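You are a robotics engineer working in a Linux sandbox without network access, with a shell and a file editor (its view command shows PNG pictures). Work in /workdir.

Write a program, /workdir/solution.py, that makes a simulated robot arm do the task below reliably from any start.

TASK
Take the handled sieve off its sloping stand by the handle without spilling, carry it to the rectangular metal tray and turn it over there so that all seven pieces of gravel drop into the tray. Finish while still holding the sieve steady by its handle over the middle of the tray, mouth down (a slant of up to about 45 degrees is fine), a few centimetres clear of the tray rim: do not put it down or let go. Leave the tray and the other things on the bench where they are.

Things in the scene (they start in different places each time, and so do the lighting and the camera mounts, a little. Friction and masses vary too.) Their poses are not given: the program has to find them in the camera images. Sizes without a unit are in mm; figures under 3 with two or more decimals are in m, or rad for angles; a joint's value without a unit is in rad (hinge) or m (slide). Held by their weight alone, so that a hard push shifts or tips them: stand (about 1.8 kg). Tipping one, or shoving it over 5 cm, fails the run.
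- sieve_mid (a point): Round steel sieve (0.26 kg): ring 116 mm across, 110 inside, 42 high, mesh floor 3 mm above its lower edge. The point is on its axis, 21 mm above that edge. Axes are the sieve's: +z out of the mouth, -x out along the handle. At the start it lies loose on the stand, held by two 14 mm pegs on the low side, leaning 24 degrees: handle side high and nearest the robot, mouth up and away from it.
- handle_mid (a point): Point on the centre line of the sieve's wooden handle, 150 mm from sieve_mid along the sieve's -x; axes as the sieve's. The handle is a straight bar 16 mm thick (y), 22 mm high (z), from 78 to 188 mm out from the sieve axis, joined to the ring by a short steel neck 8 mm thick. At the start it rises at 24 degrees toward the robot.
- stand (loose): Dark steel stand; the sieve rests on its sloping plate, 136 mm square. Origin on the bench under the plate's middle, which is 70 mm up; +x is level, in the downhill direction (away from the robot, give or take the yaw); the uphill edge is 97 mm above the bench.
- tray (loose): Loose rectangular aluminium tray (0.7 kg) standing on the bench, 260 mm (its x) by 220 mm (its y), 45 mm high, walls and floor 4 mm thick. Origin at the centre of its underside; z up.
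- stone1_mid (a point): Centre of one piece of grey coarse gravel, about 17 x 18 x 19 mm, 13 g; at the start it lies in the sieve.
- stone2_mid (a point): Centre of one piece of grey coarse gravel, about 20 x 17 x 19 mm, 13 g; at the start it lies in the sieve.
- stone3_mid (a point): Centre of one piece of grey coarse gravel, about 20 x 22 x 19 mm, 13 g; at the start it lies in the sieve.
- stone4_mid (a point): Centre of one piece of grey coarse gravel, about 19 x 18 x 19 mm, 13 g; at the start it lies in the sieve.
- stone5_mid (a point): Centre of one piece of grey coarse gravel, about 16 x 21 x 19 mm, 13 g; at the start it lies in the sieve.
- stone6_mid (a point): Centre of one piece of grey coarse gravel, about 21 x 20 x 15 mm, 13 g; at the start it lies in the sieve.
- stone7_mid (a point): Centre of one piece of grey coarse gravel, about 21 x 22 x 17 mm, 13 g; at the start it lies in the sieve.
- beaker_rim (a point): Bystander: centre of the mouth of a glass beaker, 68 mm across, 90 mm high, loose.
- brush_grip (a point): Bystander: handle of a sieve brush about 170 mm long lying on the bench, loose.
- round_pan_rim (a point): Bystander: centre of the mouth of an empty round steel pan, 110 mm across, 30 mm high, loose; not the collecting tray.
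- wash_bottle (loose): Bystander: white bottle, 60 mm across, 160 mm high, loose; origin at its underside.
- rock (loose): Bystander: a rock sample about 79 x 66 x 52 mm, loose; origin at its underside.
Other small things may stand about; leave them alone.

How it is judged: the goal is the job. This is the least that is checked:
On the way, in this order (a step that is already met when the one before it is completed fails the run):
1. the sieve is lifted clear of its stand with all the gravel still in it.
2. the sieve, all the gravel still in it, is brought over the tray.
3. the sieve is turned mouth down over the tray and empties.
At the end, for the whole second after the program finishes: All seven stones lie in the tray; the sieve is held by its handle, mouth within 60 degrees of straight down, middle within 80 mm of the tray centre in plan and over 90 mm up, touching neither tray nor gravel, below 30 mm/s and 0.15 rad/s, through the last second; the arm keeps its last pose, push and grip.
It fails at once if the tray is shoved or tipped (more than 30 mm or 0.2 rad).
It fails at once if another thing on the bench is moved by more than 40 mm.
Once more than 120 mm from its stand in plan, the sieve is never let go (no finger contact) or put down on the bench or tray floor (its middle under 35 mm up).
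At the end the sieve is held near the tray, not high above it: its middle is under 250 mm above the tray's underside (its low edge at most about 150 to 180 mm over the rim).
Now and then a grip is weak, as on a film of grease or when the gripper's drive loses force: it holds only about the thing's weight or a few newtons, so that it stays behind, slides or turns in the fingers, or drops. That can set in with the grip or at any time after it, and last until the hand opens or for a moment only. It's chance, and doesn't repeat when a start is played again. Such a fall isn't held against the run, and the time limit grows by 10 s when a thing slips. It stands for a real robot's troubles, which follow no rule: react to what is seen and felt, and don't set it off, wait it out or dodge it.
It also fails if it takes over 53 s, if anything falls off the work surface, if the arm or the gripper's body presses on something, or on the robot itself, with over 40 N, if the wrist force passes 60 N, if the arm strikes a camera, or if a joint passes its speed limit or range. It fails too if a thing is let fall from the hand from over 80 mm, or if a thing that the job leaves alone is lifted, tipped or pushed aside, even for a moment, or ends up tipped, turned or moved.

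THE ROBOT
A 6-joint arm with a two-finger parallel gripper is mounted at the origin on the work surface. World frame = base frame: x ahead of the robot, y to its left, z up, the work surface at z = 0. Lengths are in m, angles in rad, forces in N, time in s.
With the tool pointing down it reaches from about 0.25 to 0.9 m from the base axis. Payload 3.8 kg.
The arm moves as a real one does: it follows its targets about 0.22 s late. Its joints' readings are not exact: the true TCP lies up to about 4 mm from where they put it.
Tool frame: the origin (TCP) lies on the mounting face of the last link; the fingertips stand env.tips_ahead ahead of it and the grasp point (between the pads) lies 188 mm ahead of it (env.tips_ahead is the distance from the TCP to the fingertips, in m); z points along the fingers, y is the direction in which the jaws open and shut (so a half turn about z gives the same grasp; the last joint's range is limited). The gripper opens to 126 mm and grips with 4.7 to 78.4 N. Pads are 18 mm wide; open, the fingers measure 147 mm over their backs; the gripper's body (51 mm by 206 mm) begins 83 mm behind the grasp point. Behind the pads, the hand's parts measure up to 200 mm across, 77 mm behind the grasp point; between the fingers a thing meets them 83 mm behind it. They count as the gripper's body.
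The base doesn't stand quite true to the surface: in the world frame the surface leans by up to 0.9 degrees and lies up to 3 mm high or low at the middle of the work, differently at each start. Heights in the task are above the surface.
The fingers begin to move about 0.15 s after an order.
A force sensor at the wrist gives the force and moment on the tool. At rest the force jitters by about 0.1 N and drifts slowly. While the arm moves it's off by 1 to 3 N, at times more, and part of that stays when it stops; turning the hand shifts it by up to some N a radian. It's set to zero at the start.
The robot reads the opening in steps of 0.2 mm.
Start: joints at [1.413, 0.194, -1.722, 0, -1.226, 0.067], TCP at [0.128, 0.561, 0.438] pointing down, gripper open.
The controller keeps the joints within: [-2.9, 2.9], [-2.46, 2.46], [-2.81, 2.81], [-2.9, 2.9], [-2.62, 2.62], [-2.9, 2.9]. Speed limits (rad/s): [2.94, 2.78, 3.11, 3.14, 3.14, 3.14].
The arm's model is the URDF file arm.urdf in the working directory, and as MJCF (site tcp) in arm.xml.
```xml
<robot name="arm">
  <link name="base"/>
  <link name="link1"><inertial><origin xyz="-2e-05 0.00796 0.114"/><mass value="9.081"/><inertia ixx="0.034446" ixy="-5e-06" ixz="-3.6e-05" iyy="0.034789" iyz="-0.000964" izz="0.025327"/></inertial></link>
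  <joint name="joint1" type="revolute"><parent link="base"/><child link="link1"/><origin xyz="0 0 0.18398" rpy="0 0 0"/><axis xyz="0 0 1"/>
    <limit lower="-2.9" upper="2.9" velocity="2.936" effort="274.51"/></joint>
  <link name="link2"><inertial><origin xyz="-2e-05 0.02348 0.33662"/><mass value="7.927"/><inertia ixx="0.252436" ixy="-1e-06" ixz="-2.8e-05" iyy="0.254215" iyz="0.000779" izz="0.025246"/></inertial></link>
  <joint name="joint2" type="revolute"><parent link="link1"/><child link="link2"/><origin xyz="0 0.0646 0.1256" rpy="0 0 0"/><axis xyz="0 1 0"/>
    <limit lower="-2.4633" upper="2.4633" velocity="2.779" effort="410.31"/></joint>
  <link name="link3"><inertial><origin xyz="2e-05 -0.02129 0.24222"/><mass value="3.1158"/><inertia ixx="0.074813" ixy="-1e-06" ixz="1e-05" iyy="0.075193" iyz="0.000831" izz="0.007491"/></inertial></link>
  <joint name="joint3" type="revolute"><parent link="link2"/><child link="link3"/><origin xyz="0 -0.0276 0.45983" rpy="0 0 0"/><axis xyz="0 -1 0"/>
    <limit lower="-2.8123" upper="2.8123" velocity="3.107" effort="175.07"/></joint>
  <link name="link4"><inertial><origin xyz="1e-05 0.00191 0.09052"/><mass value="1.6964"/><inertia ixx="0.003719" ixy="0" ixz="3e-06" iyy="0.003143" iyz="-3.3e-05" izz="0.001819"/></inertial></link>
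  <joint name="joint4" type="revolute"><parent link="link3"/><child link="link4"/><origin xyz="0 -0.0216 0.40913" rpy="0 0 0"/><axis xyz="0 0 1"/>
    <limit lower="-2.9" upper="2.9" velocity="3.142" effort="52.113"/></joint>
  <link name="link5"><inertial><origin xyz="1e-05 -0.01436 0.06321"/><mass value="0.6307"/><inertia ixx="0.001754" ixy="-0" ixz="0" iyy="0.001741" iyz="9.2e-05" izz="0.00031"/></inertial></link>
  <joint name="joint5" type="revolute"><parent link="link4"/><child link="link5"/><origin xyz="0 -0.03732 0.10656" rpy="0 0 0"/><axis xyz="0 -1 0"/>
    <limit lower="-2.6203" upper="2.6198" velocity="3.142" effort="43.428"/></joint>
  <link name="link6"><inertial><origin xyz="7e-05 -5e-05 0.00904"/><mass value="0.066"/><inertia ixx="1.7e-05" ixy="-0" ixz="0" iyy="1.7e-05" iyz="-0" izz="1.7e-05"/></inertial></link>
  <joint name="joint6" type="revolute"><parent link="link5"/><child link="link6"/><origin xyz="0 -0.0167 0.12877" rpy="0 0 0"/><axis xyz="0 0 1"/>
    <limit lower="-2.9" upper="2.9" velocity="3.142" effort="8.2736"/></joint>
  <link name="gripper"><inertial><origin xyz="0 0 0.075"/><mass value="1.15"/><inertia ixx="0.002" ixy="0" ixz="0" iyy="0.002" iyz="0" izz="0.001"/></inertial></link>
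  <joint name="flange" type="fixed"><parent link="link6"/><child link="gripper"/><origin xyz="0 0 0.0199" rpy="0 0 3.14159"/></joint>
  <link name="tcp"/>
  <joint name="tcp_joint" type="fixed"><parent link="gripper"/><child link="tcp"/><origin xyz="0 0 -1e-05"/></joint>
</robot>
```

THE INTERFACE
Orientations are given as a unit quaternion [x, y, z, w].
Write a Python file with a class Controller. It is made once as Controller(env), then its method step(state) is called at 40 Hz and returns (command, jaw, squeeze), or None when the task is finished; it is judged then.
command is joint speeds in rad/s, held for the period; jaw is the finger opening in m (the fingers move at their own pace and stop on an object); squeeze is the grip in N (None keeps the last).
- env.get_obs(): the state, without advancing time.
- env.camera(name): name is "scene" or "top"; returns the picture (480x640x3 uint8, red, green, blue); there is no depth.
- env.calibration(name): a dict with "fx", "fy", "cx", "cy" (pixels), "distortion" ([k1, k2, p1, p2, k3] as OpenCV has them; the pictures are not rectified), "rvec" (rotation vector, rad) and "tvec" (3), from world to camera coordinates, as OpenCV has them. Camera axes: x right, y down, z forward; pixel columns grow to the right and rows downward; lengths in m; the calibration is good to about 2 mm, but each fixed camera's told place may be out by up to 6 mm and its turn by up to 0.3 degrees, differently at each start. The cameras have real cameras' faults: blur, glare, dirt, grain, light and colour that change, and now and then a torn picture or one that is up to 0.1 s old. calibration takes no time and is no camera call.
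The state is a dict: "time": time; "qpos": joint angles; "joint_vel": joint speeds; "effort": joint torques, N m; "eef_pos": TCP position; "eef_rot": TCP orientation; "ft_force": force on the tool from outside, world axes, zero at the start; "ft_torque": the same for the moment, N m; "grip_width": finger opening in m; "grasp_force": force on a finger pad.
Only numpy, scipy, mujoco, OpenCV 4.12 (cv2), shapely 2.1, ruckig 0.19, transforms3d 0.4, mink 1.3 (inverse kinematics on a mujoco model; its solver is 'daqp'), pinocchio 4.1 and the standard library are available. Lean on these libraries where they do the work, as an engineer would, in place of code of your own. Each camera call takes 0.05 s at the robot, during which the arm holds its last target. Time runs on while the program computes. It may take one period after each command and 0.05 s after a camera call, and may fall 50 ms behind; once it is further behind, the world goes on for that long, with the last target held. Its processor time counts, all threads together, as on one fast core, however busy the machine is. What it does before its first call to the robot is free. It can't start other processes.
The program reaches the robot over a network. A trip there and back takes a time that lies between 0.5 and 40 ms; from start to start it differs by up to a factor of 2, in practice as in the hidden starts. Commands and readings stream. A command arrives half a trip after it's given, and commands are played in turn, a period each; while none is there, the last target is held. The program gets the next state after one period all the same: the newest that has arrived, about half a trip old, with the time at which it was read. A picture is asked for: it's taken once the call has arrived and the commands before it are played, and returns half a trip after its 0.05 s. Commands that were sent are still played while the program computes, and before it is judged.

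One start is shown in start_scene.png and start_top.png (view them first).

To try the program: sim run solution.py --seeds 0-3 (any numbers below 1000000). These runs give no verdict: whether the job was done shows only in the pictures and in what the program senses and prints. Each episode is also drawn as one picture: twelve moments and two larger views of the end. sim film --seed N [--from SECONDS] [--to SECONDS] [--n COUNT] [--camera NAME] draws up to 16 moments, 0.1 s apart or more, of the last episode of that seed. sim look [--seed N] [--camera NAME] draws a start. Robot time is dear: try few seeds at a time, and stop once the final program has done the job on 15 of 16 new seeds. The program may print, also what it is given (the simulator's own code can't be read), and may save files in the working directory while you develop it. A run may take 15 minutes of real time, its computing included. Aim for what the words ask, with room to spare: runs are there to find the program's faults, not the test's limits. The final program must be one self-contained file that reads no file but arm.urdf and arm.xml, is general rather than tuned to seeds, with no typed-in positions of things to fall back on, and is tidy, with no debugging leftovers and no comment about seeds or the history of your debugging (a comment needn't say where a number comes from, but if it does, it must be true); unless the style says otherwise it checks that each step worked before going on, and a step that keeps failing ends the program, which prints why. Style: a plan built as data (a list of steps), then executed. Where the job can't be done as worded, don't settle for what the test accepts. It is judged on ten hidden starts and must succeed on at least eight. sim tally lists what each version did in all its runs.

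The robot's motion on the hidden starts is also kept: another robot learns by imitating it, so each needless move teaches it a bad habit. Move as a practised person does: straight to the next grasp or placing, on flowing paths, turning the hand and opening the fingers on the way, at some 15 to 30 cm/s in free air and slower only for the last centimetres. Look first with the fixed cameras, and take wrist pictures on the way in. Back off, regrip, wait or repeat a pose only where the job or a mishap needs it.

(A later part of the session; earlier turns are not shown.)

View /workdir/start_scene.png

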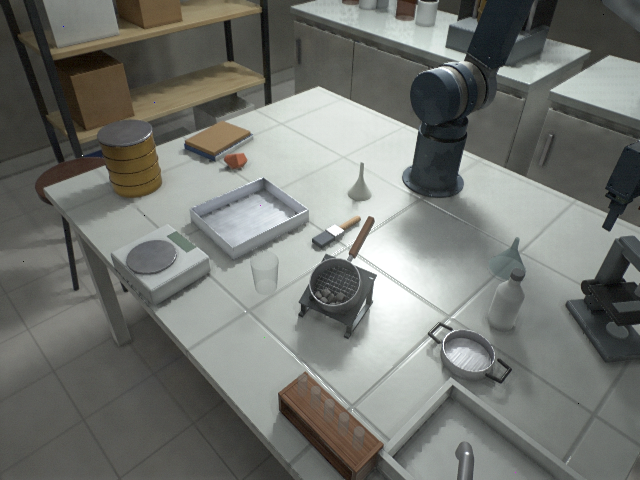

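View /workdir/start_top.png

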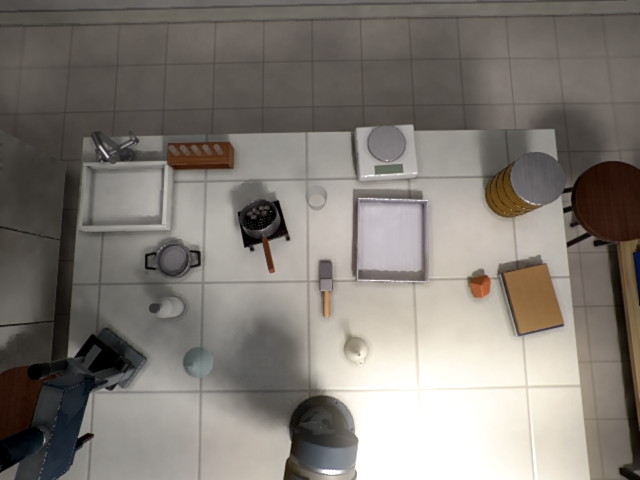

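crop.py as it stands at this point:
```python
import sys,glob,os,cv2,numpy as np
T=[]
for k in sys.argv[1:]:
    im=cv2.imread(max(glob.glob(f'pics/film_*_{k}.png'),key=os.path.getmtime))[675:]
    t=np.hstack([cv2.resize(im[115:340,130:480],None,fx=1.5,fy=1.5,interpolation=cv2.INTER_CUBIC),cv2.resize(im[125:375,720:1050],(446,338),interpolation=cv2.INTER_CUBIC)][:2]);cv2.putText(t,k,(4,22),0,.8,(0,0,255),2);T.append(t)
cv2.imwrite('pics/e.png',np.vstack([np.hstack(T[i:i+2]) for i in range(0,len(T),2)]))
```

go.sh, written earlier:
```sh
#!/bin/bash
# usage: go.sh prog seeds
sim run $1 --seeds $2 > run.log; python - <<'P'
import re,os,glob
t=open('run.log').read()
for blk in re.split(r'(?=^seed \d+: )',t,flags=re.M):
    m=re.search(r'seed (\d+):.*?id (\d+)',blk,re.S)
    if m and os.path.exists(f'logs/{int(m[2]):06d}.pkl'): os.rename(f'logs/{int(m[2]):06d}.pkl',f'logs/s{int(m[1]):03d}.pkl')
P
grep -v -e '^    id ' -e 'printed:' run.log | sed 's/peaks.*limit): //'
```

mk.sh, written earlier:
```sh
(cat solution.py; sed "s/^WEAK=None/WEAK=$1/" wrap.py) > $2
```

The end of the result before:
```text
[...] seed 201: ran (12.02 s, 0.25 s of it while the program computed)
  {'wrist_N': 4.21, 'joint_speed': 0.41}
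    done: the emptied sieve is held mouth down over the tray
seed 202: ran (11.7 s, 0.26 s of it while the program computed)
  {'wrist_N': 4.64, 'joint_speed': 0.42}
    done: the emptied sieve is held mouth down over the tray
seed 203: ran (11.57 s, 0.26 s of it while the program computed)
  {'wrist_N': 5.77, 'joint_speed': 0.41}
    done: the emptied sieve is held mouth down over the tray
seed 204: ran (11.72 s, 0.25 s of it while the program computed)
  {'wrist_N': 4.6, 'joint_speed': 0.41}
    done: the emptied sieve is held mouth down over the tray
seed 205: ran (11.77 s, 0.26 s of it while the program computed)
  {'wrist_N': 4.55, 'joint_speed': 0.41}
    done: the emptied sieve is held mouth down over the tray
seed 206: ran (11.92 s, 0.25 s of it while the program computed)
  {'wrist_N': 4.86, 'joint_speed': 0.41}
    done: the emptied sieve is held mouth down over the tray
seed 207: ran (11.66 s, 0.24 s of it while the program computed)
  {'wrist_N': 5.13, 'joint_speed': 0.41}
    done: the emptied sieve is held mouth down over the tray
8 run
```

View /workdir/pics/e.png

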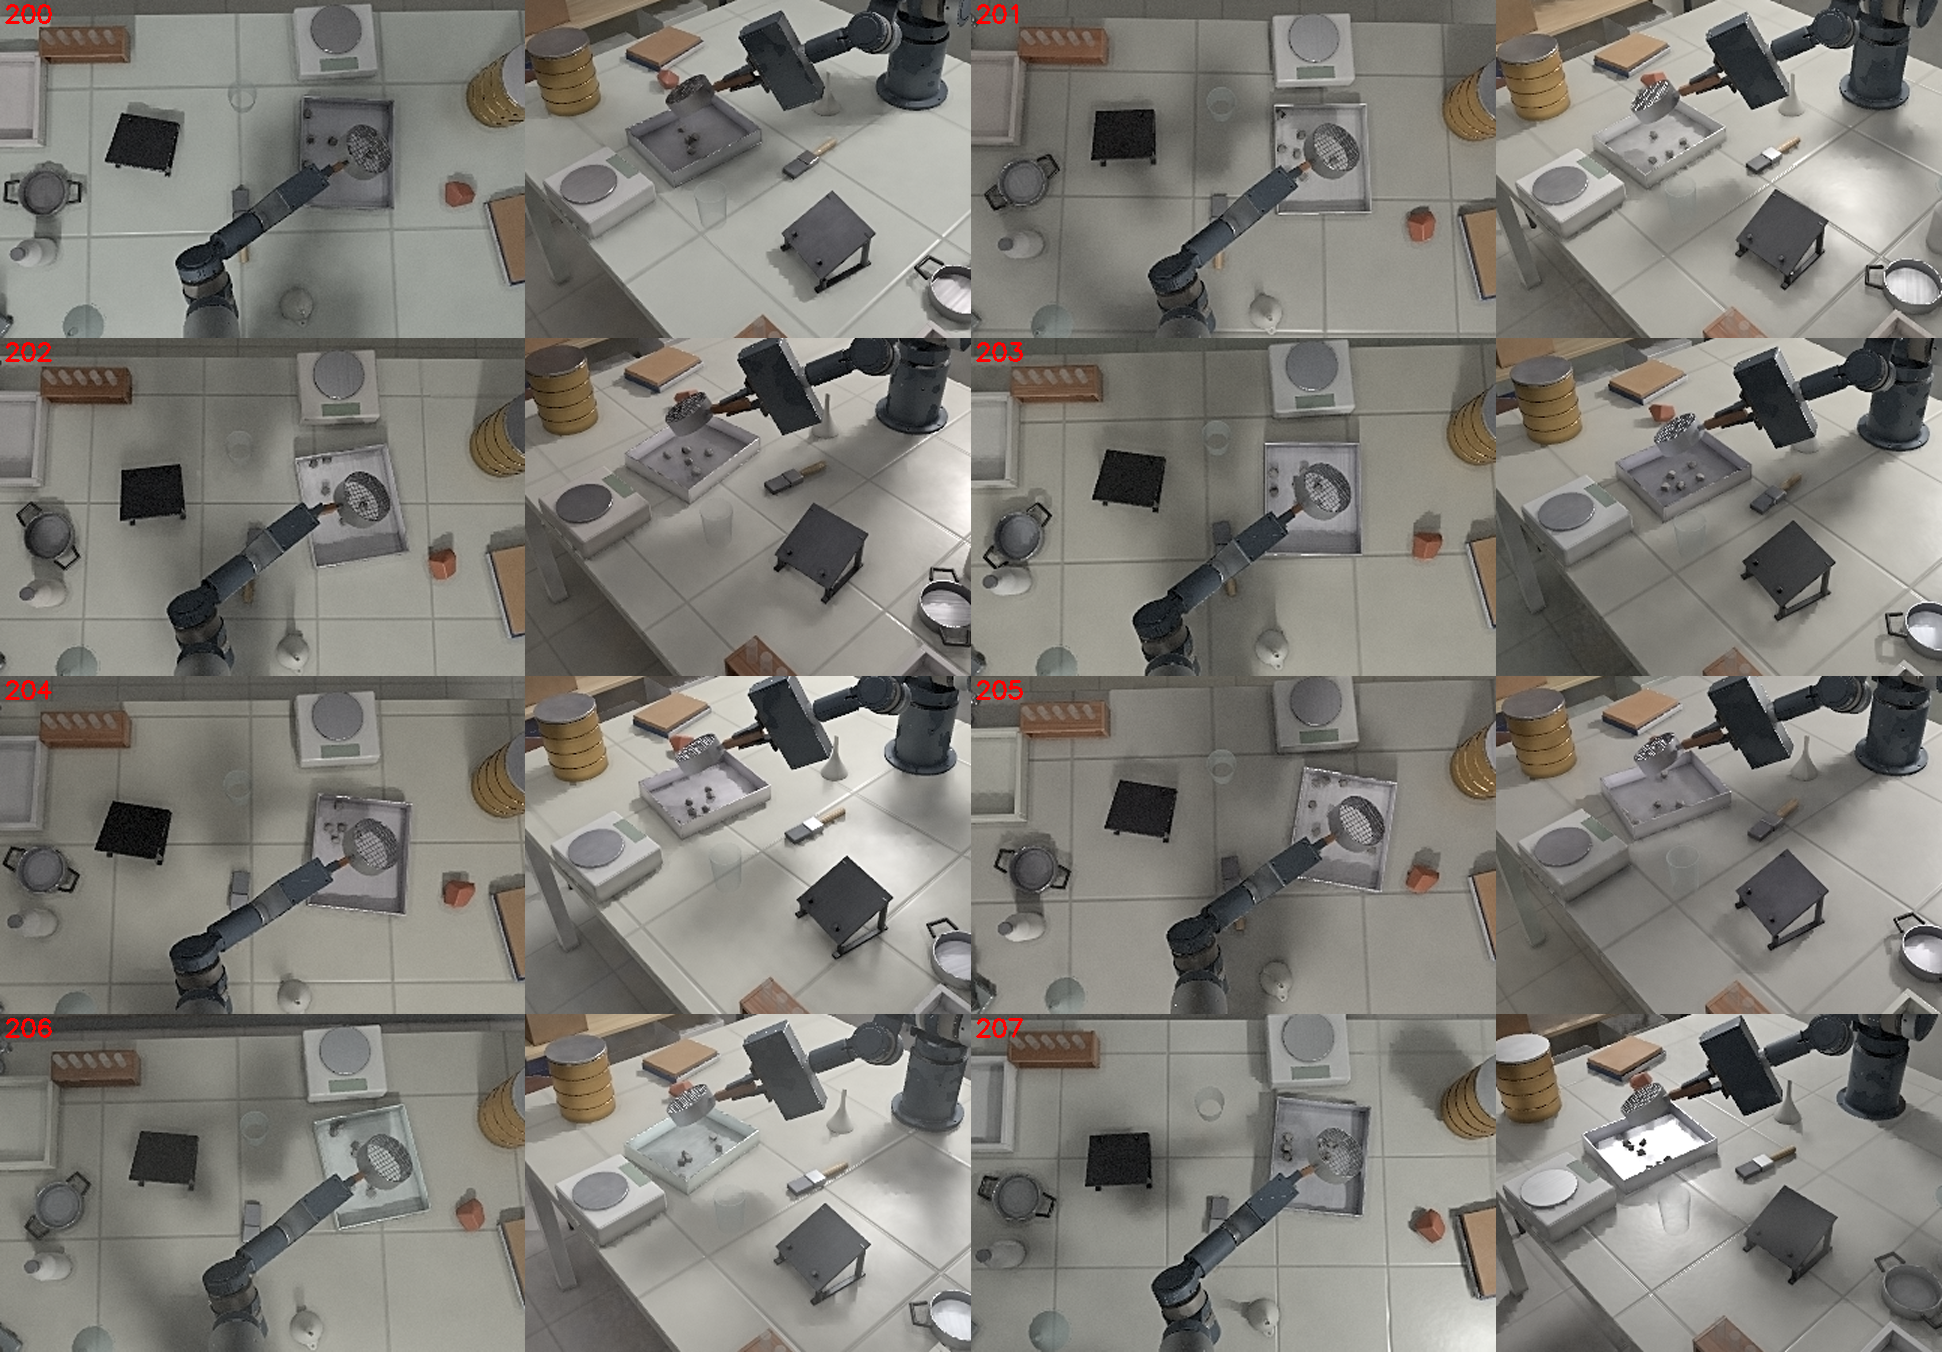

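```bash
cd /workdir; sim run solution.py --seeds 208-215 | grep -v -e drawn -e printed: | sed 's/peaks.*limit): //'; python crop.py $(seq 208 215); sim tally | tail -8; sed -n 1,90p solution.py
```

View /workdir/pics/e.png

```text
seed 208: ran (12.12 s, 0.24 s of it while the program computed)
  {'wrist_N': 4.93, 'joint_speed': 0.41}
    done: the emptied sieve is held mouth down over the tray
seed 209: ran (12.94 s, 0.25 s of it while the program computed)
  {'wrist_N': 5.73, 'joint_speed': 0.41}
    done: the emptied sieve is held mouth down over the tray
seed 210: ran (14.5 s, 0.23 s of it while the program computed)
  {'wrist_N': 7.11, 'joint_speed': 0.41}
    9.7 s, pour: the grip is weak
    done: the emptied sieve is held mouth down over the tray
seed 211: ran (11.58 s, 0.26 s of it while the program computed)
  {'wrist_N': 5.14, 'joint_speed': 0.41}
    done: the emptied sieve is held mouth down over the tray
seed 212: ran (13.54 s, 0.25 s of it while the program computed)
  {'wrist_N': 6.23, 'joint_speed': 0.41}
    done: the emptied sieve is held mouth down over the tray
seed 213: ran (12.96 s, 0.24 s of it while the program computed)
  {'wrist_N': 6.46, 'joint_speed': 0.41}
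    done: the emptied sieve is held mouth down over the tray
seed 214: ran (11.66 s, 0.24 s of it while the program computed)
  {'wrist_N': 5.52, 'joint_speed': 0.41}
    done: the emptied sieve is held mouth down over the tray
seed 215: ran (12.27 s, 0.46 s of it while the program computed)
  {'wrist_N': 4.2, 'joint_speed': 0.41}
    done: the emptied sieve is held mouth down over the tray
8 run
version 14, devw.py: 1 runs, on seeds 40; peak wrist force 13 N, highest fall 26 mm, largest shift of a thing to be left alone 0 mm
version 15, dev.py: 2 runs, on seeds 24,28; peak wrist force 8 N, highest fall 53 mm, largest shift of a thing to be left alone 0 mm
version 16, devw.py: 1 runs, on seeds 39; peak wrist force 5 N, highest fall 45 mm, largest shift of a thing to be left alone 0 mm
version 17, devw.py: 1 runs, on seeds 40; peak wrist force 15 N, highest fall 60 mm, largest shift of a thing to be left alone 0 mm
version 18, devw.py: 2 runs, on seeds 41-42; peak wrist force 6 N, highest fall 56 mm, largest shift of a thing to be left alone 0 mm
version 19, dev.py: 4 runs, on seeds 50-53; peak wrist force 17 N, highest fall 57 mm, largest shift of a thing to be left alone 0 mm
version 20, solution.py: 16 runs, on seeds 100-115; peak wrist force 19 N, highest fall 67 mm, largest shift of a thing to be left alone 0 mm
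version 21, solution.py as it stands: 16 runs, on seeds 200-215; peak wrist force 7 N, highest fall 73 mm, largest shift of a thing to be left alone 0 mm
"""Take the sieve off its stand by the handle and empty its gravel into the tray.

The two fixed cameras locate the sieve's handle and the tray. The hand pinches the handle from
above and below, so that the pads bear the sieve's moment, lifts it, swings it over the tray and
rolls it mouth down in one flowing motion. The fingers' readings and the wrist moment tell
whether the sieve is held, whether it has turned in the fingers, and whether it has emptied.

A pose is a 4x4 matrix. "hand" is the tool frame moved out to the grasp point; "grip" is the
hand's pose in the sieve's frame.
"""
from collections import Counter, deque
from dataclasses import dataclass
from typing import Callable

import cv2
import mink
import mujoco
import numpy as np
import ruckig
from scipy.interpolate import BSpline, CubicSpline
from scipy.ndimage import gaussian_filter1d
from scipy.optimize import minimize
from scipy.spatial.transform import Rotation, Slerp

cv2.setNumThreads(1)

# The things (m, rad, N).
RING_HALF_HEIGHT = 0.021
HANDLE_FROM, HANDLE_TO, HANDLE_THICK, HANDLE_HIGH = 0.078, 0.188, 0.016, 0.022
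STAND_SLOPE, STAND_HEIGHT = np.radians(24), 0.070
TRAY_LENGTH, TRAY_WIDTH, TRAY_HEIGHT, TRAY_WALL = 0.260, 0.220, 0.045, 0.004
SIEVE_WEIGHT, GRAVEL_WEIGHT = 0.26 * 9.81, 7 * 0.013 * 9.81
MASS_CENTRES = np.array([[-0.025, 0, 0], [0.025, 0, 0]])        # of sieve and gravel, roughly

# The robot.
PERIOD = 0.025
REACH = (0.25, 0.90)
GRASP_AHEAD = 0.188             # from the TCP to the grasp point
WRIST_BEHIND = 0.149            # from the TCP back to the centre of the wrist
JOINT_RANGE = np.array([2.9, 2.46, 2.81, 2.9, 2.62, 2.9]) - 0.02
JOINT_SPEED, JOINT_BEND = 1.3, 3.0      # rad/s along a path, rad/s^2 through its bends

# How the job is done.
FAST, SLOW = 0.28, 0.08         # m/s in free air, and at the handle
JAW_OPEN, SQUEEZE = 0.072, 78.0
GRIP_OUT = 0.125                # grasp point, out from the sieve's axis
GRIP_RAISE = 0.003              # so that closing tends to lift the sieve, not press it on the stand
ENTRY = 0.10                    # this far back along the handle the fingers are clear of its end
WRIST_ROOM = (0.245, 0.37)      # from the base axis: clear of the base, yet close behind the handle
CARRY_HEIGHT, POUR_HEIGHT = 0.19, 0.128         # of the sieve's middle
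POUR_SLANT = np.radians(29)
POUR_DIP = np.radians(47)       # the handle's pitch at mid-roll, which eases the twist on the pads
THROW = (0.018, 0.020)          # the gravel lands this far back and towards the mouth's side
REGRIP_RANGE = 0.10             # further than this from the stand the sieve is never let go
HANG_HEIGHT = 0.255             # of the grasp point, at which a dangling sieve clears the tray
OFF_MIDDLE = 0.045              # further than this from the tray's middle, the last pose is corrected
COME_TO_REST = 0.4              # s for arm and gravel to become still before the last weighing
BUMP_FORCE = 15.0
SHIFT_MOVING, SHIFT_AT_REST = 0.24, 0.17        # N m of unexplained moment that mean a shift in the grip
TRIES = 4

# Carry and pour: share of the way to the tray, height, roll (degrees), share of the dip, share of
# the allowance for THROW, speed.
POUR_ROUTE = [
    (0.00, CARRY_HEIGHT - 0.030, 0, 0.0, 1.0, 0.22),
    (0.20, CARRY_HEIGHT, 0, 0.0, 1.0, FAST),
    (0.48, CARRY_HEIGHT, 0, 0.0, 1.0, FAST),
    (0.74, CARRY_HEIGHT - 0.012, 0, 0.2, 1.0, FAST),
    (0.91, POUR_HEIGHT + 0.025, 12, 0.55, 1.0, 0.22),
    (0.99, POUR_HEIGHT + 0.004, 42, 0.9, 1.0, 0.2),
    (1.00, POUR_HEIGHT, 78, 1.0, 1.0, 0.2),
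    (1.00, POUR_HEIGHT, 112, 1.0, 1.0, 0.2),
    (1.00, POUR_HEIGHT, 146, 0.6, 0.9, 0.2),
    (1.00, POUR_HEIGHT, 168, 0.2, 0.5, 0.2),
    (1.00, POUR_HEIGHT, 180, 0.0, 0.2, 0.2),
]
# Pour for a grip that can't be trusted with a twist: the sieve is turned while it hangs from the
# fingers. Pitch of the handle and roll about it (degrees), height.
HANGING_ROUTE = [
    (30, 0, CARRY_HEIGHT), (50, 0, 0.16), (70, 5, 0.145), (82, 35, 0.14), (84, 72, 0.14),
    (84, 108, 0.14), (82, 145, 0.14), (70, 175, 0.14), (55, 180, 0.14), (40, 180, 0.14),
    (25, 180, 0.14),
]
HANGING_SWING = np.radians(65)  # the share of that turn made by the arm, for the last joint's range

UP = np.array([0.0, 0.0, 1.0])


class Failure(Exception):
    """The job can't go on; the message says why."""
```

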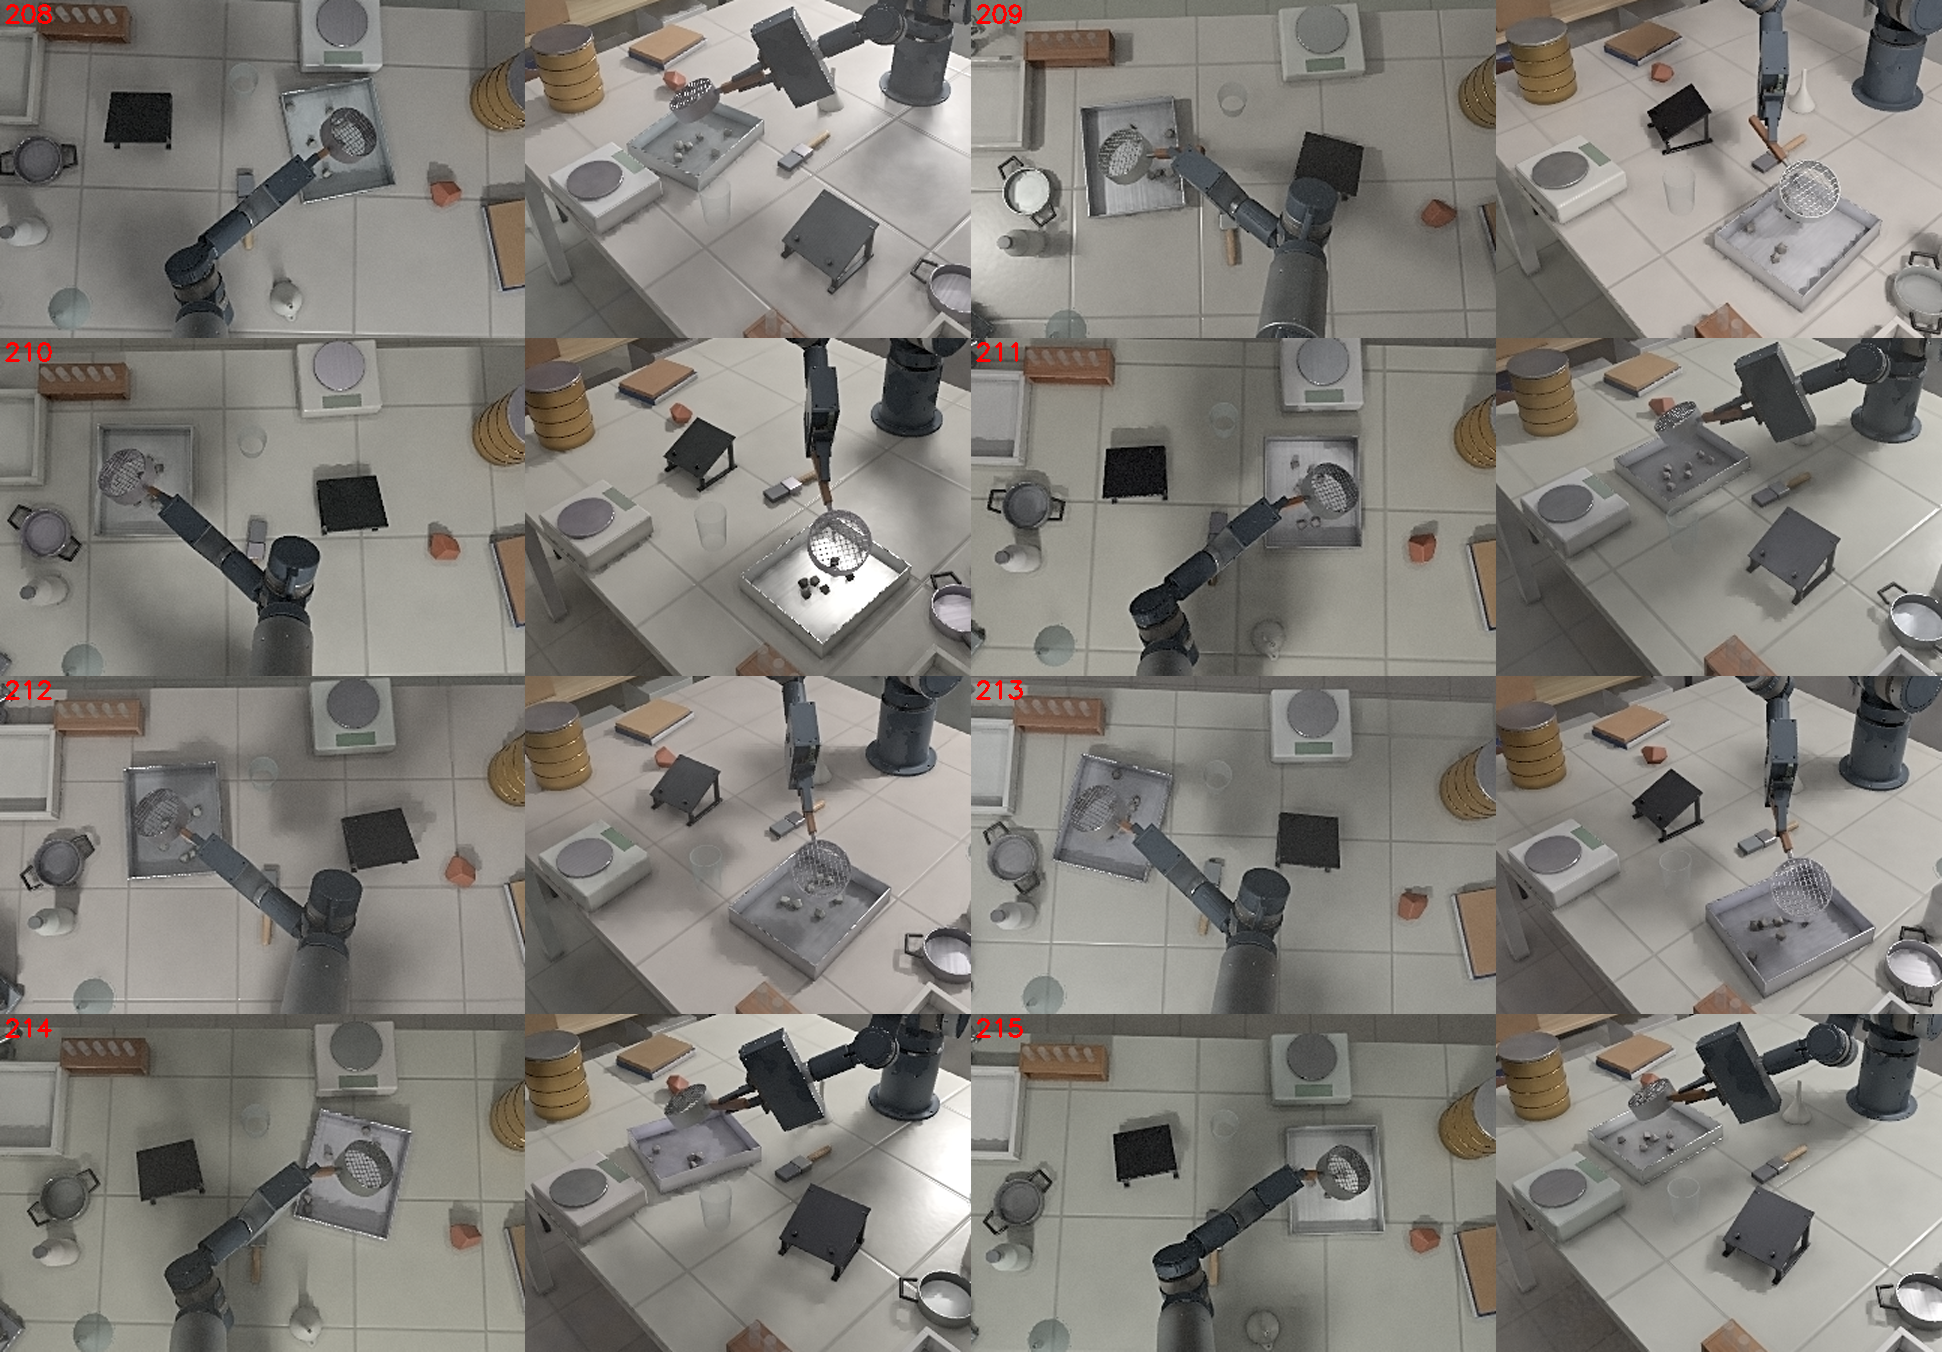

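```bash
cd /workdir; sim tally
```

```text
versions 1-9: 44 runs
version 10, devw.py: 1 runs, on seeds 35; peak wrist force 12 N, highest fall 70 mm, largest shift of a thing to be left alone 0 mm
version 11, devw.py: 1 runs, on seeds 37; peak wrist force 6 N, highest fall 33 mm, largest shift of a thing to be left alone 22 mm
version 12, devw.py: 1 runs, on seeds 38; peak wrist force 5 N, highest fall 50 mm, largest shift of a thing to be left alone 1 mm
version 13, devw.py: 1 runs, on seeds 39; peak wrist force 16 N, highest fall 657 mm, largest shift of a thing to be left alone 0 mm
version 14, devw.py: 1 runs, on seeds 40; peak wrist force 13 N, highest fall 26 mm, largest shift of a thing to be left alone 0 mm
version 15, dev.py: 2 runs, on seeds 24,28; peak wrist force 8 N, highest fall 53 mm, largest shift of a thing to be left alone 0 mm
version 16, devw.py: 1 runs, on seeds 39; peak wrist force 5 N, highest fall 45 mm, largest shift of a thing to be left alone 0 mm
version 17, devw.py: 1 runs, on seeds 40; peak wrist force 15 N, highest fall 60 mm, largest shift of a thing to be left alone 0 mm
version 18, devw.py: 2 runs, on seeds 41-42; peak wrist force 6 N, highest fall 56 mm, largest shift of a thing to be left alone 0 mm
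version 19, dev.py: 4 runs, on seeds 50-53; peak wrist force 17 N, highest fall 57 mm, largest shift of a thing to be left alone 0 mm
version 20, solution.py: 16 runs, on seeds 100-115; peak wrist force 19 N, highest fall 67 mm, largest shift of a thing to be left alone 0 mm
version 21, solution.py as it stands: 16 runs, on seeds 200-215; peak wrist force 7 N, highest fall 73 mm, largest shift of a thing to be left alone 0 mm
```

```bash
cd /workdir; python - <<'E'
s=open('solution.py').read()
def rep(a,b):
    global s
    assert s.count(a)==1,a
    s=s.replace(a,b)
rep("CARRY_HEIGHT, POUR_HEIGHT = 0.19, 0.128         # of the sieve's middle","CARRY_HEIGHT, POUR_HEIGHT, END_HEIGHT = 0.19, 0.11, 0.124       # of the sieve's middle")
rep("POUR_HEIGHT + 0.025, 12","POUR_HEIGHT + 0.045, 12")
rep("POUR_HEIGHT + 0.004, 42","POUR_HEIGHT + 0.026, 42")
rep("POUR_HEIGHT, 78","POUR_HEIGHT + 0.014, 78")
rep("POUR_HEIGHT, 112","POUR_HEIGHT + 0.004, 112")
rep("POUR_HEIGHT, 180","END_HEIGHT, 180")
rep("(84, 108, 0.14), (82, 145, 0.14), (70, 175, 0.14), (55, 180, 0.14), (40, 180, 0.14),","(84, 108, 0.135), (82, 145, 0.128), (70, 175, 0.12), (55, 180, 0.115), (40, 180, 0.115),")
open('solution.py','w').write(s)
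E
OMP_NUM_THREADS=1 python k2.py | head -5; sh mk.sh "(1.7,99,14)" devw.py; ./go.sh devw.py 60-60; sh mk.sh None dev.py; ./go.sh dev.py 61-61; sim run solution.py --seeds 300-307 | grep -v -e drawn -e printed: | sed 's/peaks.*limit): //'; python crop.py 60 61 $(seq 300 307); sim tally | tail -3
```

View /workdir/pics/e.png

```text
['bottle', 'gfun', 'wfun', 'micro', 'base', 'beaker'] ringz, -qmax, -T, min|q5|
reach 300 [  37.44   20.54   27.43   48.03   86.36  193.15 1000.     -1.41   -0.35   -2.74   -2.57   -1.34   -1.39   -5.58    0.76]
pour 300 [ 63.36  42.7   64.83 243.82  86.64  48.71  42.18  -1.19  -0.35  -2.72  -2.57  -1.16  -2.51  -6.08   0.49]
hang1 89 [101.46 195.34 126.36 325.75 144.41  30.63  21.86  -0.36  -1.22  -2.6   -2.14  -2.    -2.53  -4.2    0.49]
hang0 211 [162.68 184.3  111.47 302.42  87.1   31.03  47.13  -0.83  -1.03  -2.7   -1.98  -1.93  -2.8   -6.38   0.53]
seed 60: ran (17.11 s, 0.24 s of it while the program computed)
  {'wrist_N': 4.65, 'joint_speed': 0.41}
    6.8 s, lift: the grip is weak
    done: the emptied sieve is held mouth down over the tray
    last second: max mm/s 4 rad/s 0.009 worst residual 0.121 least share 1.02
    end: off 5 z 125 slant 29 skew -7 felt -6 W 3.02 gravel 0.26
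seed 60 drawn, picture: /workdir/pics/film_92_60.png
1 run
seed 61: ran (14.48 s, 0.25 s of it while the program computed)
  {'wrist_N': 4.78, 'joint_speed': 0.41}
    done: the emptied sieve is held mouth down over the tray
    last second: max mm/s 4 rad/s 0.007 worst residual 0.148 least share 0.91
    end: off 5 z 125 slant 29 skew 0 felt 18 W 3.00 gravel 0.04
seed 61 drawn, picture: /workdir/pics/film_93_61.png
1 run
seed 300: ran (12.94 s, 0.25 s of it while the program computed)
  {'wrist_N': 4.85, 'joint_speed': 0.41}
    done: the emptied sieve is held mouth down over the tray
seed 301: ran (15.53 s, 0.24 s of it while the program computed)
  {'wrist_N': 4.95, 'joint_speed': 0.41}
    6.6 s, lift: the grip is weak
    done: the emptied sieve is held mouth down over the tray
seed 302: ran (13.63 s, 0.25 s of it while the program computed)
  {'wrist_N': 5.25, 'joint_speed': 0.41}
    done: the emptied sieve is held mouth down over the tray
seed 303: ran (14.35 s, 0.24 s of it while the program computed)
  {'wrist_N': 4.49, 'joint_speed': 0.41}
    11.9 s, pour: the grip is weak
    done: the emptied sieve is held mouth down over the tray
seed 304: ran (11.88 s, 0.25 s of it while the program computed)
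  {'wrist_N': 5.89, 'joint_speed': 0.41}
    done: the emptied sieve is held mouth down over the tray
seed 305: ran (14.32 s, 0.24 s of it while the program computed)
  {'wrist_N': 5.38, 'joint_speed': 0.4}
    9.0 s, pour: the grip is weak
    done: the emptied sieve is held mouth down over the tray
seed 306: ran (13.08 s, 0.25 s of it while the program computed)
  {'wrist_N': 5.3, 'joint_speed': 0.41}
    done: the emptied sieve is held mouth down over the tray
seed 307: ran (12.01 s, 0.26 s of it while the program computed)
  {'wrist_N': 5.13, 'joint_speed': 0.42}
    done: the emptied sieve is held mouth down over the tray
8 run
version 22, devw.py: 1 runs, on seeds 60; peak wrist force 5 N, highest fall 48 mm, largest shift of a thing to be left alone 0 mm
version 23, dev.py: 1 runs, on seeds 61; peak wrist force 5 N, highest fall 46 mm, largest shift of a thing to be left alone 0 mm
version 24, solution.py as it stands: 8 runs, on seeds 300-307; peak wrist force 6 N, highest fall 63 mm, largest shift of a thing to be left alone 0 mm
```

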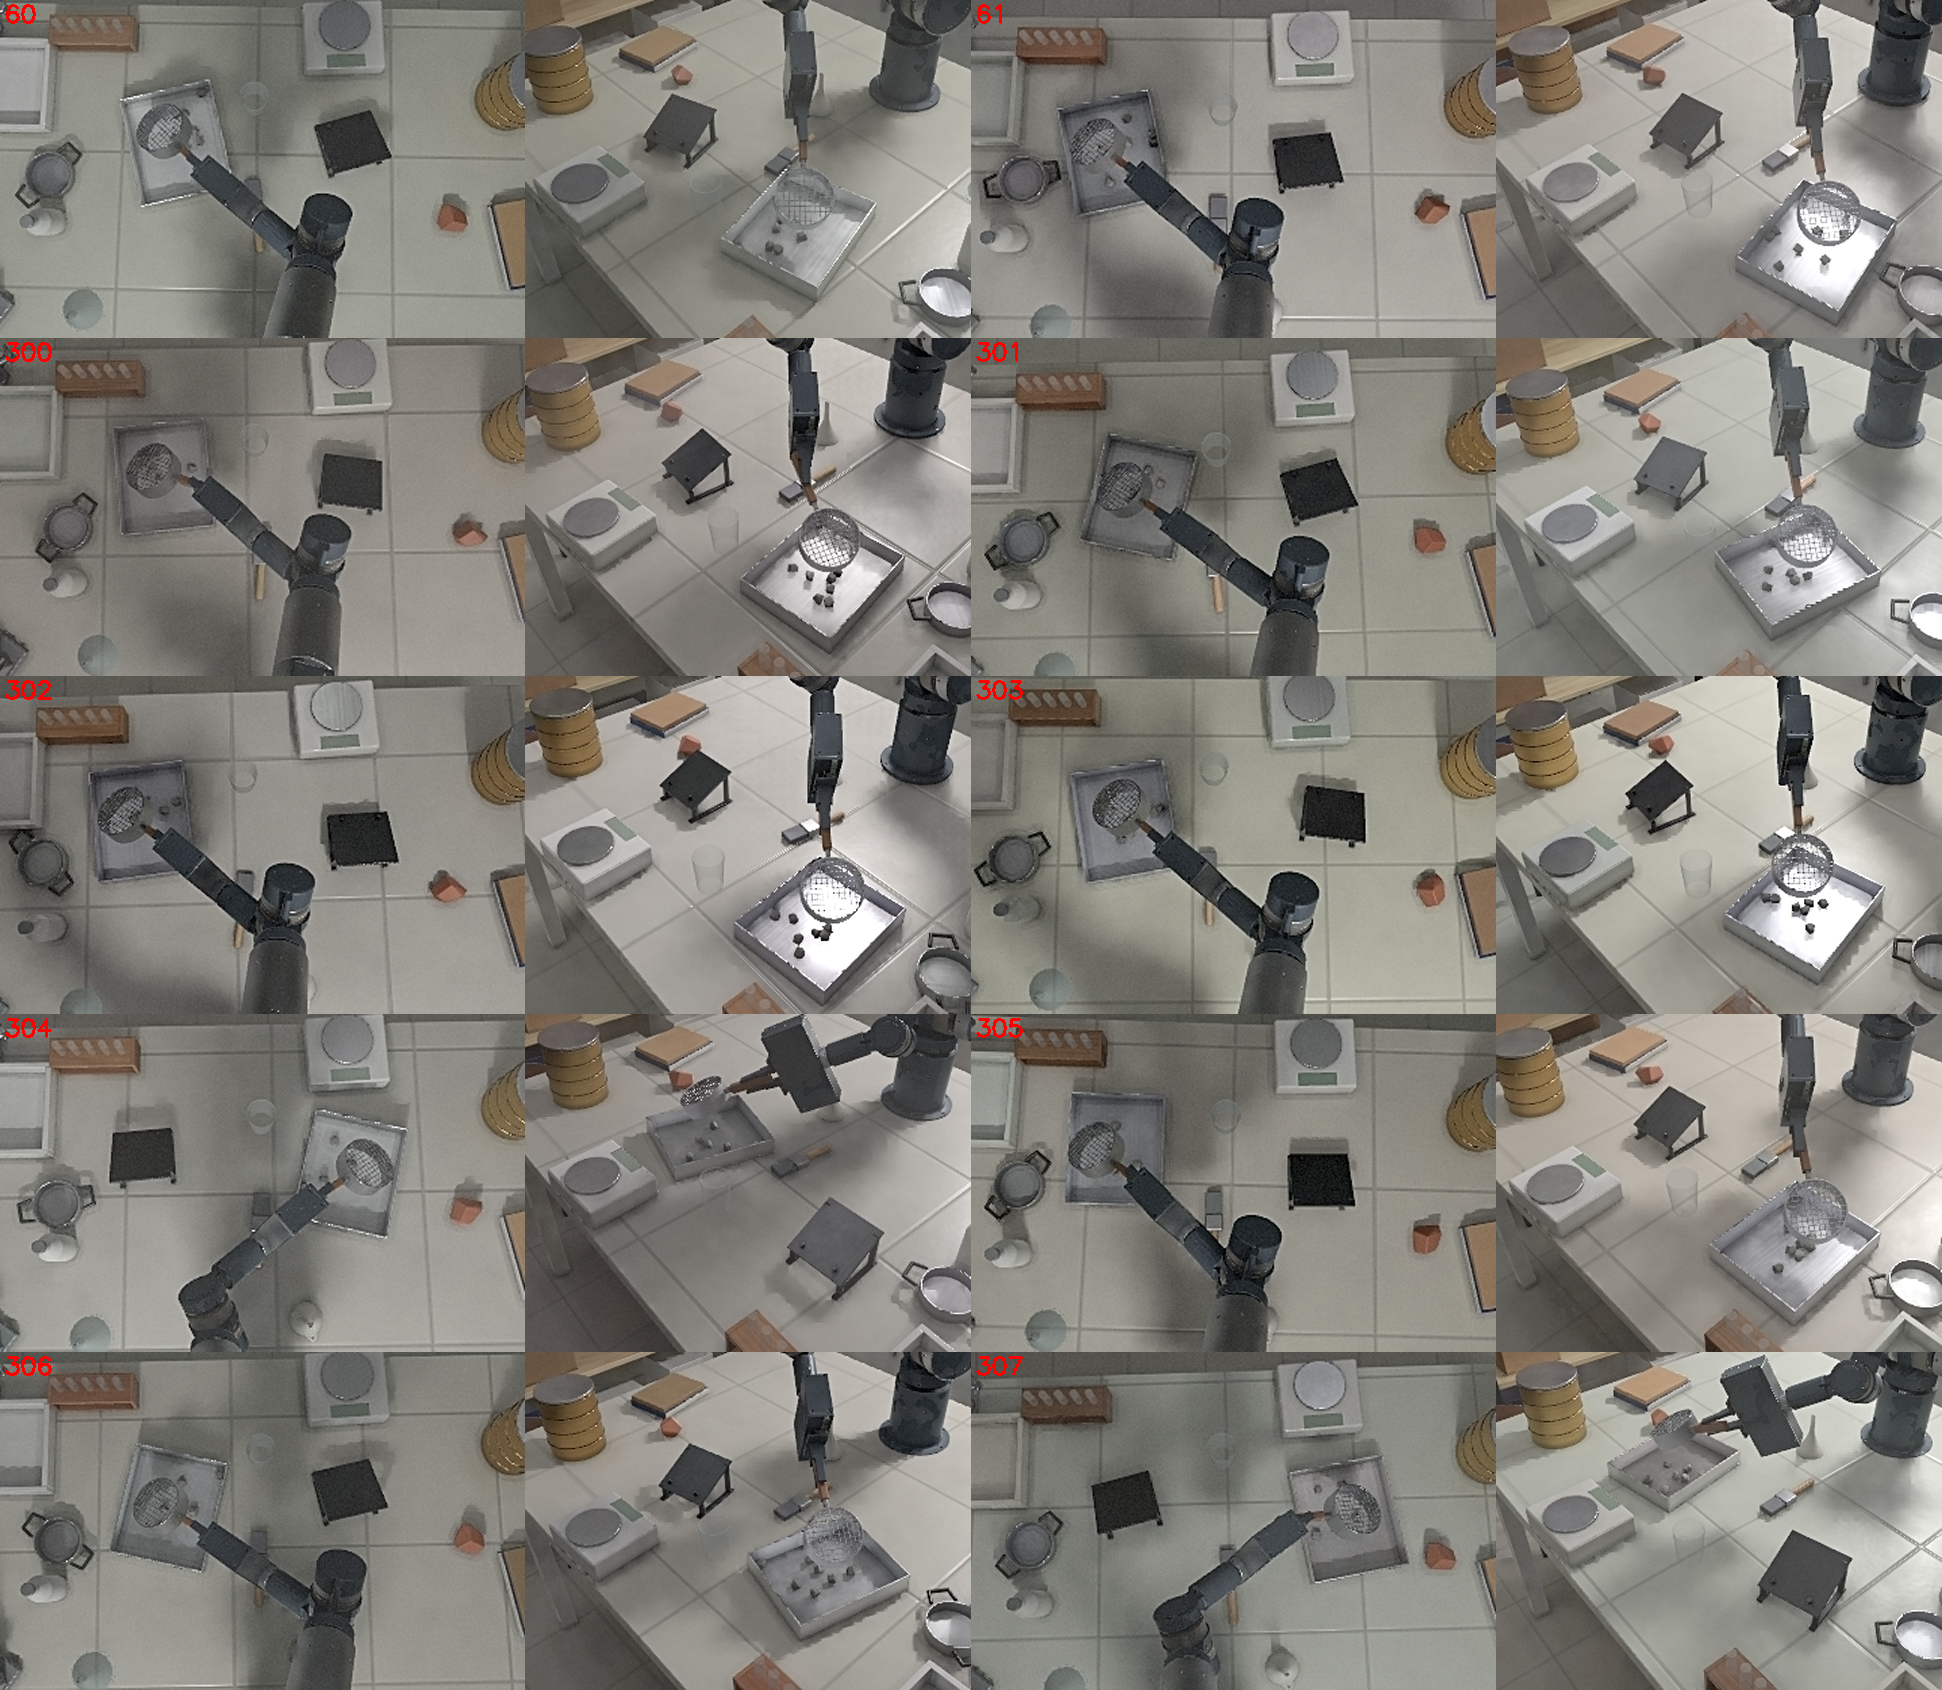

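```bash
cd /workdir; ./go.sh devw.py 62-62; sim run solution.py --seeds 308-315 | grep -v -e drawn -e printed: | sed 's/peaks.*limit): //'; python crop.py $(seq 308 315) 62 62; sim tally | tail -4
```

View /workdir/pics/e.png

```text
seed 62: ran (16.05 s, 0.23 s of it while the program computed)
  {'wrist_N': 13.78, 'joint_speed': 0.38}
    7.9 s, carry: the grip is weak
    done: the emptied sieve is held mouth down over the tray
    last second: max mm/s 7 rad/s 0.017 worst residual 0.119 least share 0.99
    end: off 1 z 141 slant 25 skew 18 felt 18 W 3.10 gravel 0.15
seed 62 drawn, picture: /workdir/pics/film_102_62.png
1 run
seed 308: ran (14.84 s, 0.26 s of it while the program computed)
  {'wrist_N': 5.26, 'joint_speed': 0.41}
    12.4 s, pour: the grip is weak
    done: the emptied sieve is held mouth down over the tray
seed 309: ran (11.61 s, 0.24 s of it while the program computed)
  {'wrist_N': 4.56, 'joint_speed': 0.41}
    done: the emptied sieve is held mouth down over the tray
seed 310: ran (12.06 s, 0.26 s of it while the program computed)
  {'wrist_N': 7.83, 'joint_speed': 0.41}
    done: the emptied sieve is held mouth down over the tray
seed 311: ran (11.55 s, 0.25 s of it while the program computed)
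  {'wrist_N': 4.71, 'joint_speed': 0.41}
    done: the emptied sieve is held mouth down over the tray
seed 312: ran (11.47 s, 0.25 s of it while the program computed)
  {'wrist_N': 4.84, 'joint_speed': 0.41}
    done: the emptied sieve is held mouth down over the tray
seed 313: ran (11.92 s, 0.24 s of it while the program computed)
  {'wrist_N': 5.39, 'joint_speed': 0.41}
    done: the emptied sieve is held mouth down over the tray
seed 314: ran (15.9 s, 0.23 s of it while the program computed)
  {'wrist_N': 5.4, 'joint_speed': 0.41}
    6.6 s, lift: the grip is weak
    done: the emptied sieve is held mouth down over the tray
seed 315: ran (11.87 s, 0.24 s of it while the program computed)
  {'wrist_N': 5.06, 'joint_speed': 0.41}
    done: the emptied sieve is held mouth down over the tray
8 run
version 21, solution.py: 16 runs, on seeds 200-215; peak wrist force 7 N, highest fall 73 mm, largest shift of a thing to be left alone 0 mm
version 22, devw.py: 2 runs, on seeds 60,62; peak wrist force 14 N, highest fall 61 mm, largest shift of a thing to be left alone 0 mm
version 23, dev.py: 1 runs, on seeds 61; peak wrist force 5 N, highest fall 46 mm, largest shift of a thing to be left alone 0 mm
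version 24, solution.py as it stands: 16 runs, on seeds 300-315; peak wrist force 8 N, highest fall 63 mm, largest shift of a thing to be left alone 0 mm
```

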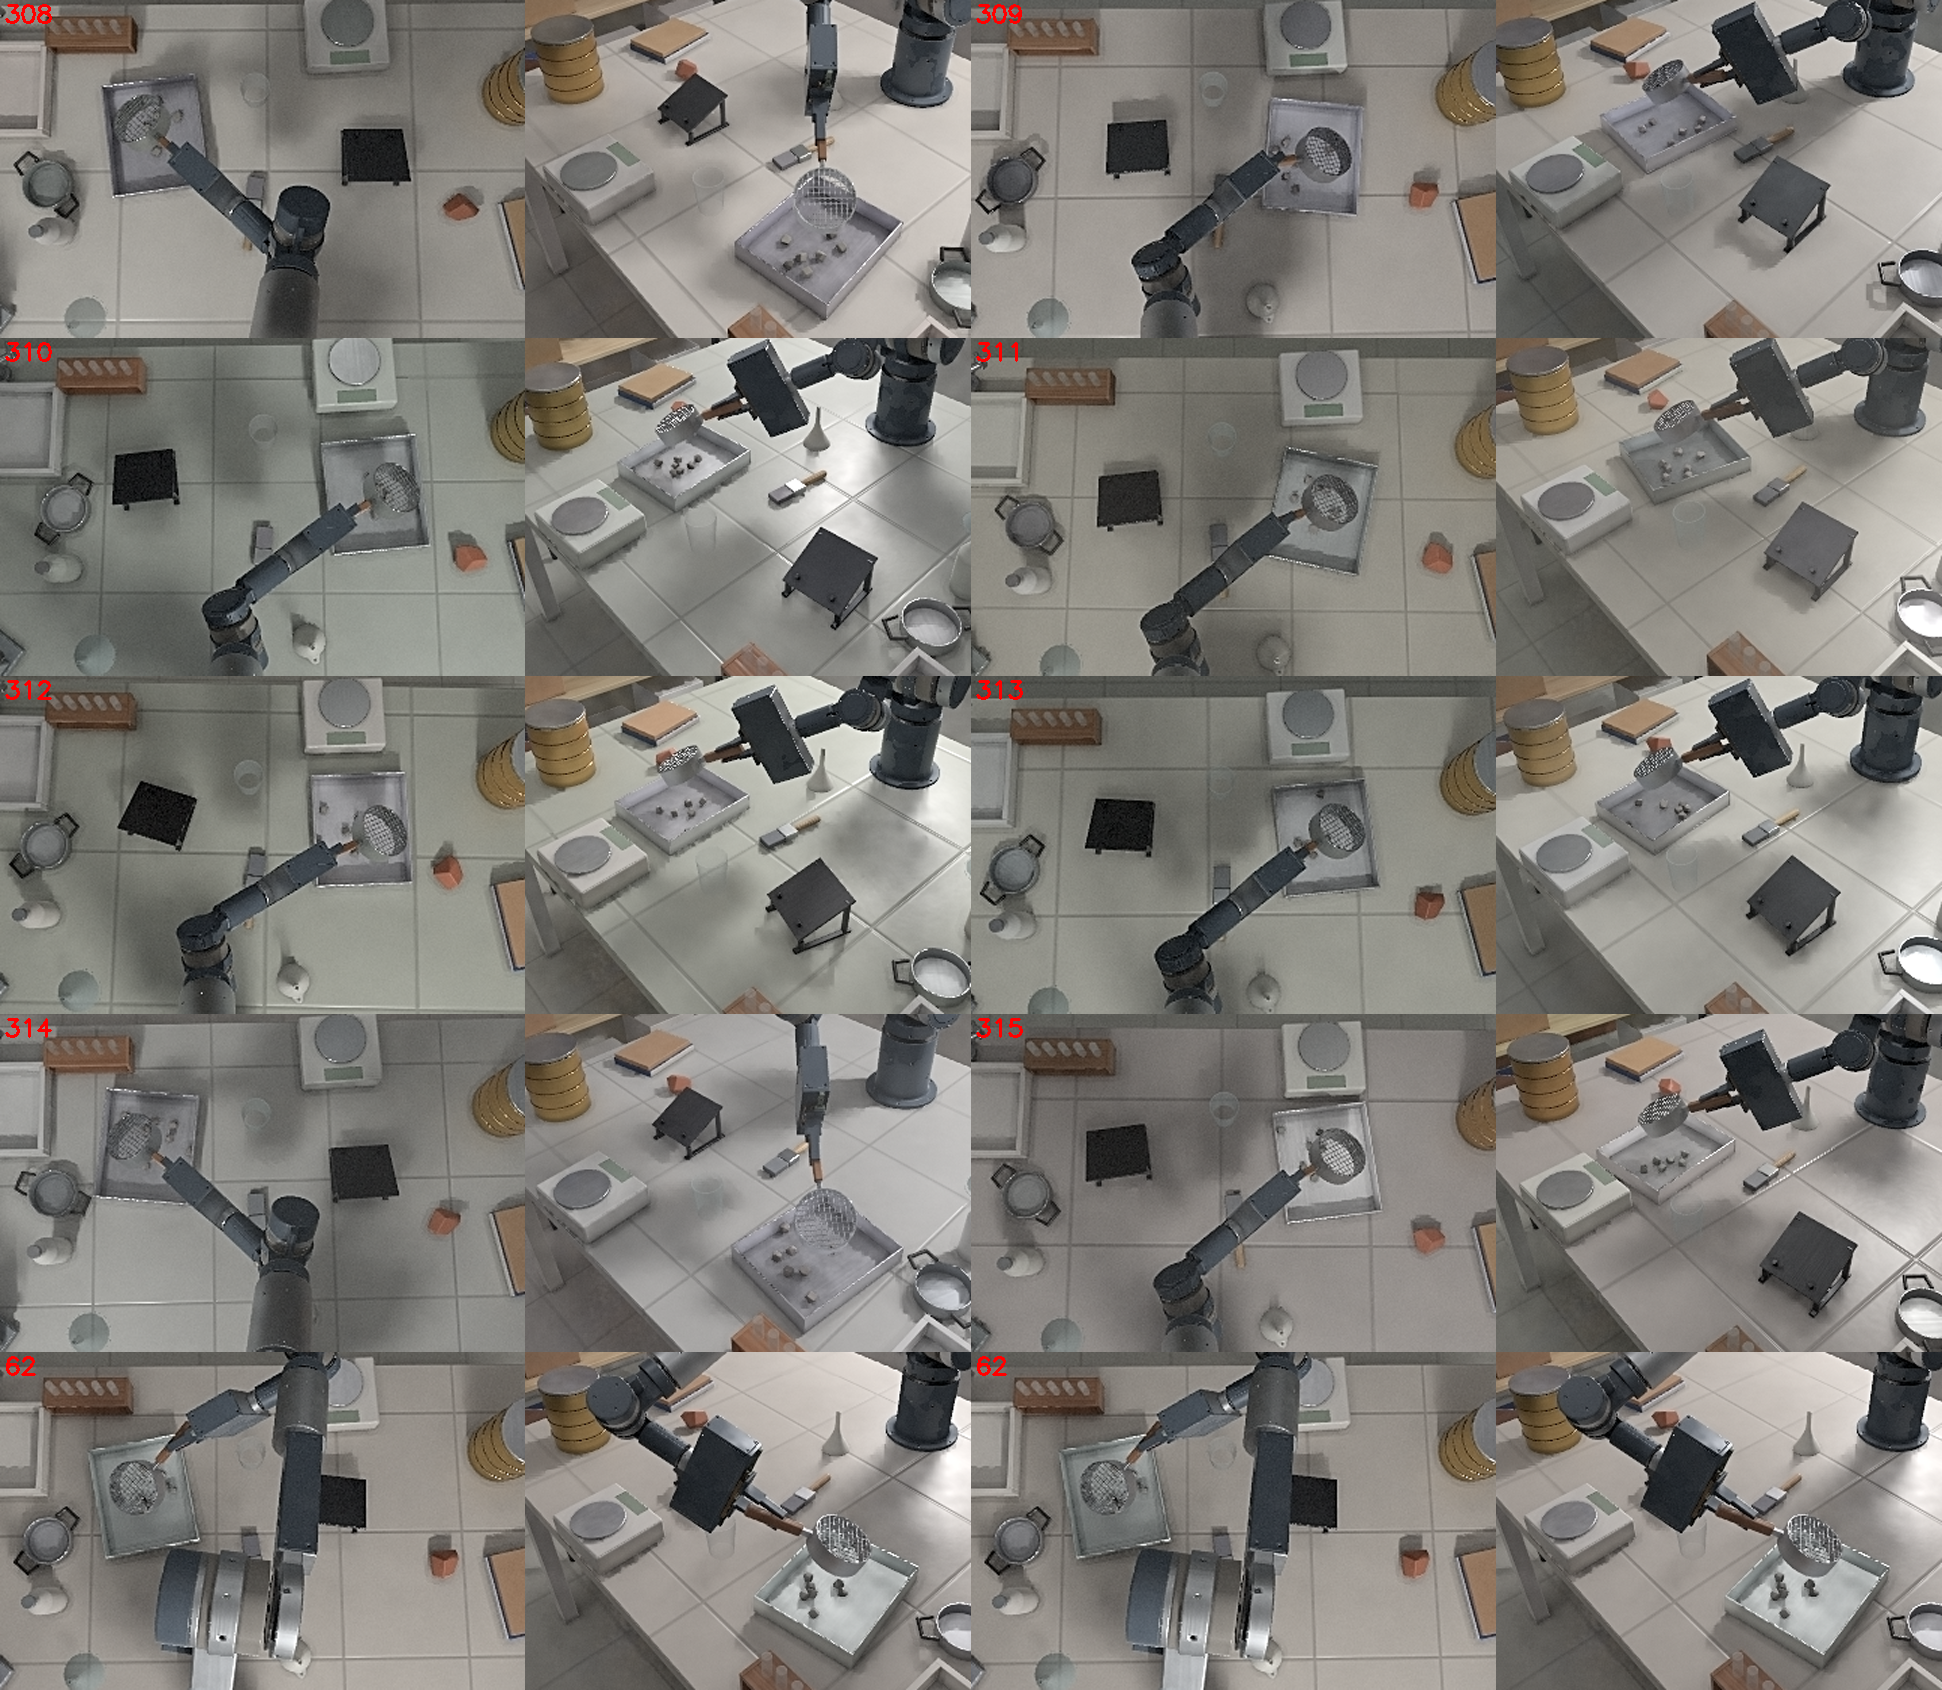

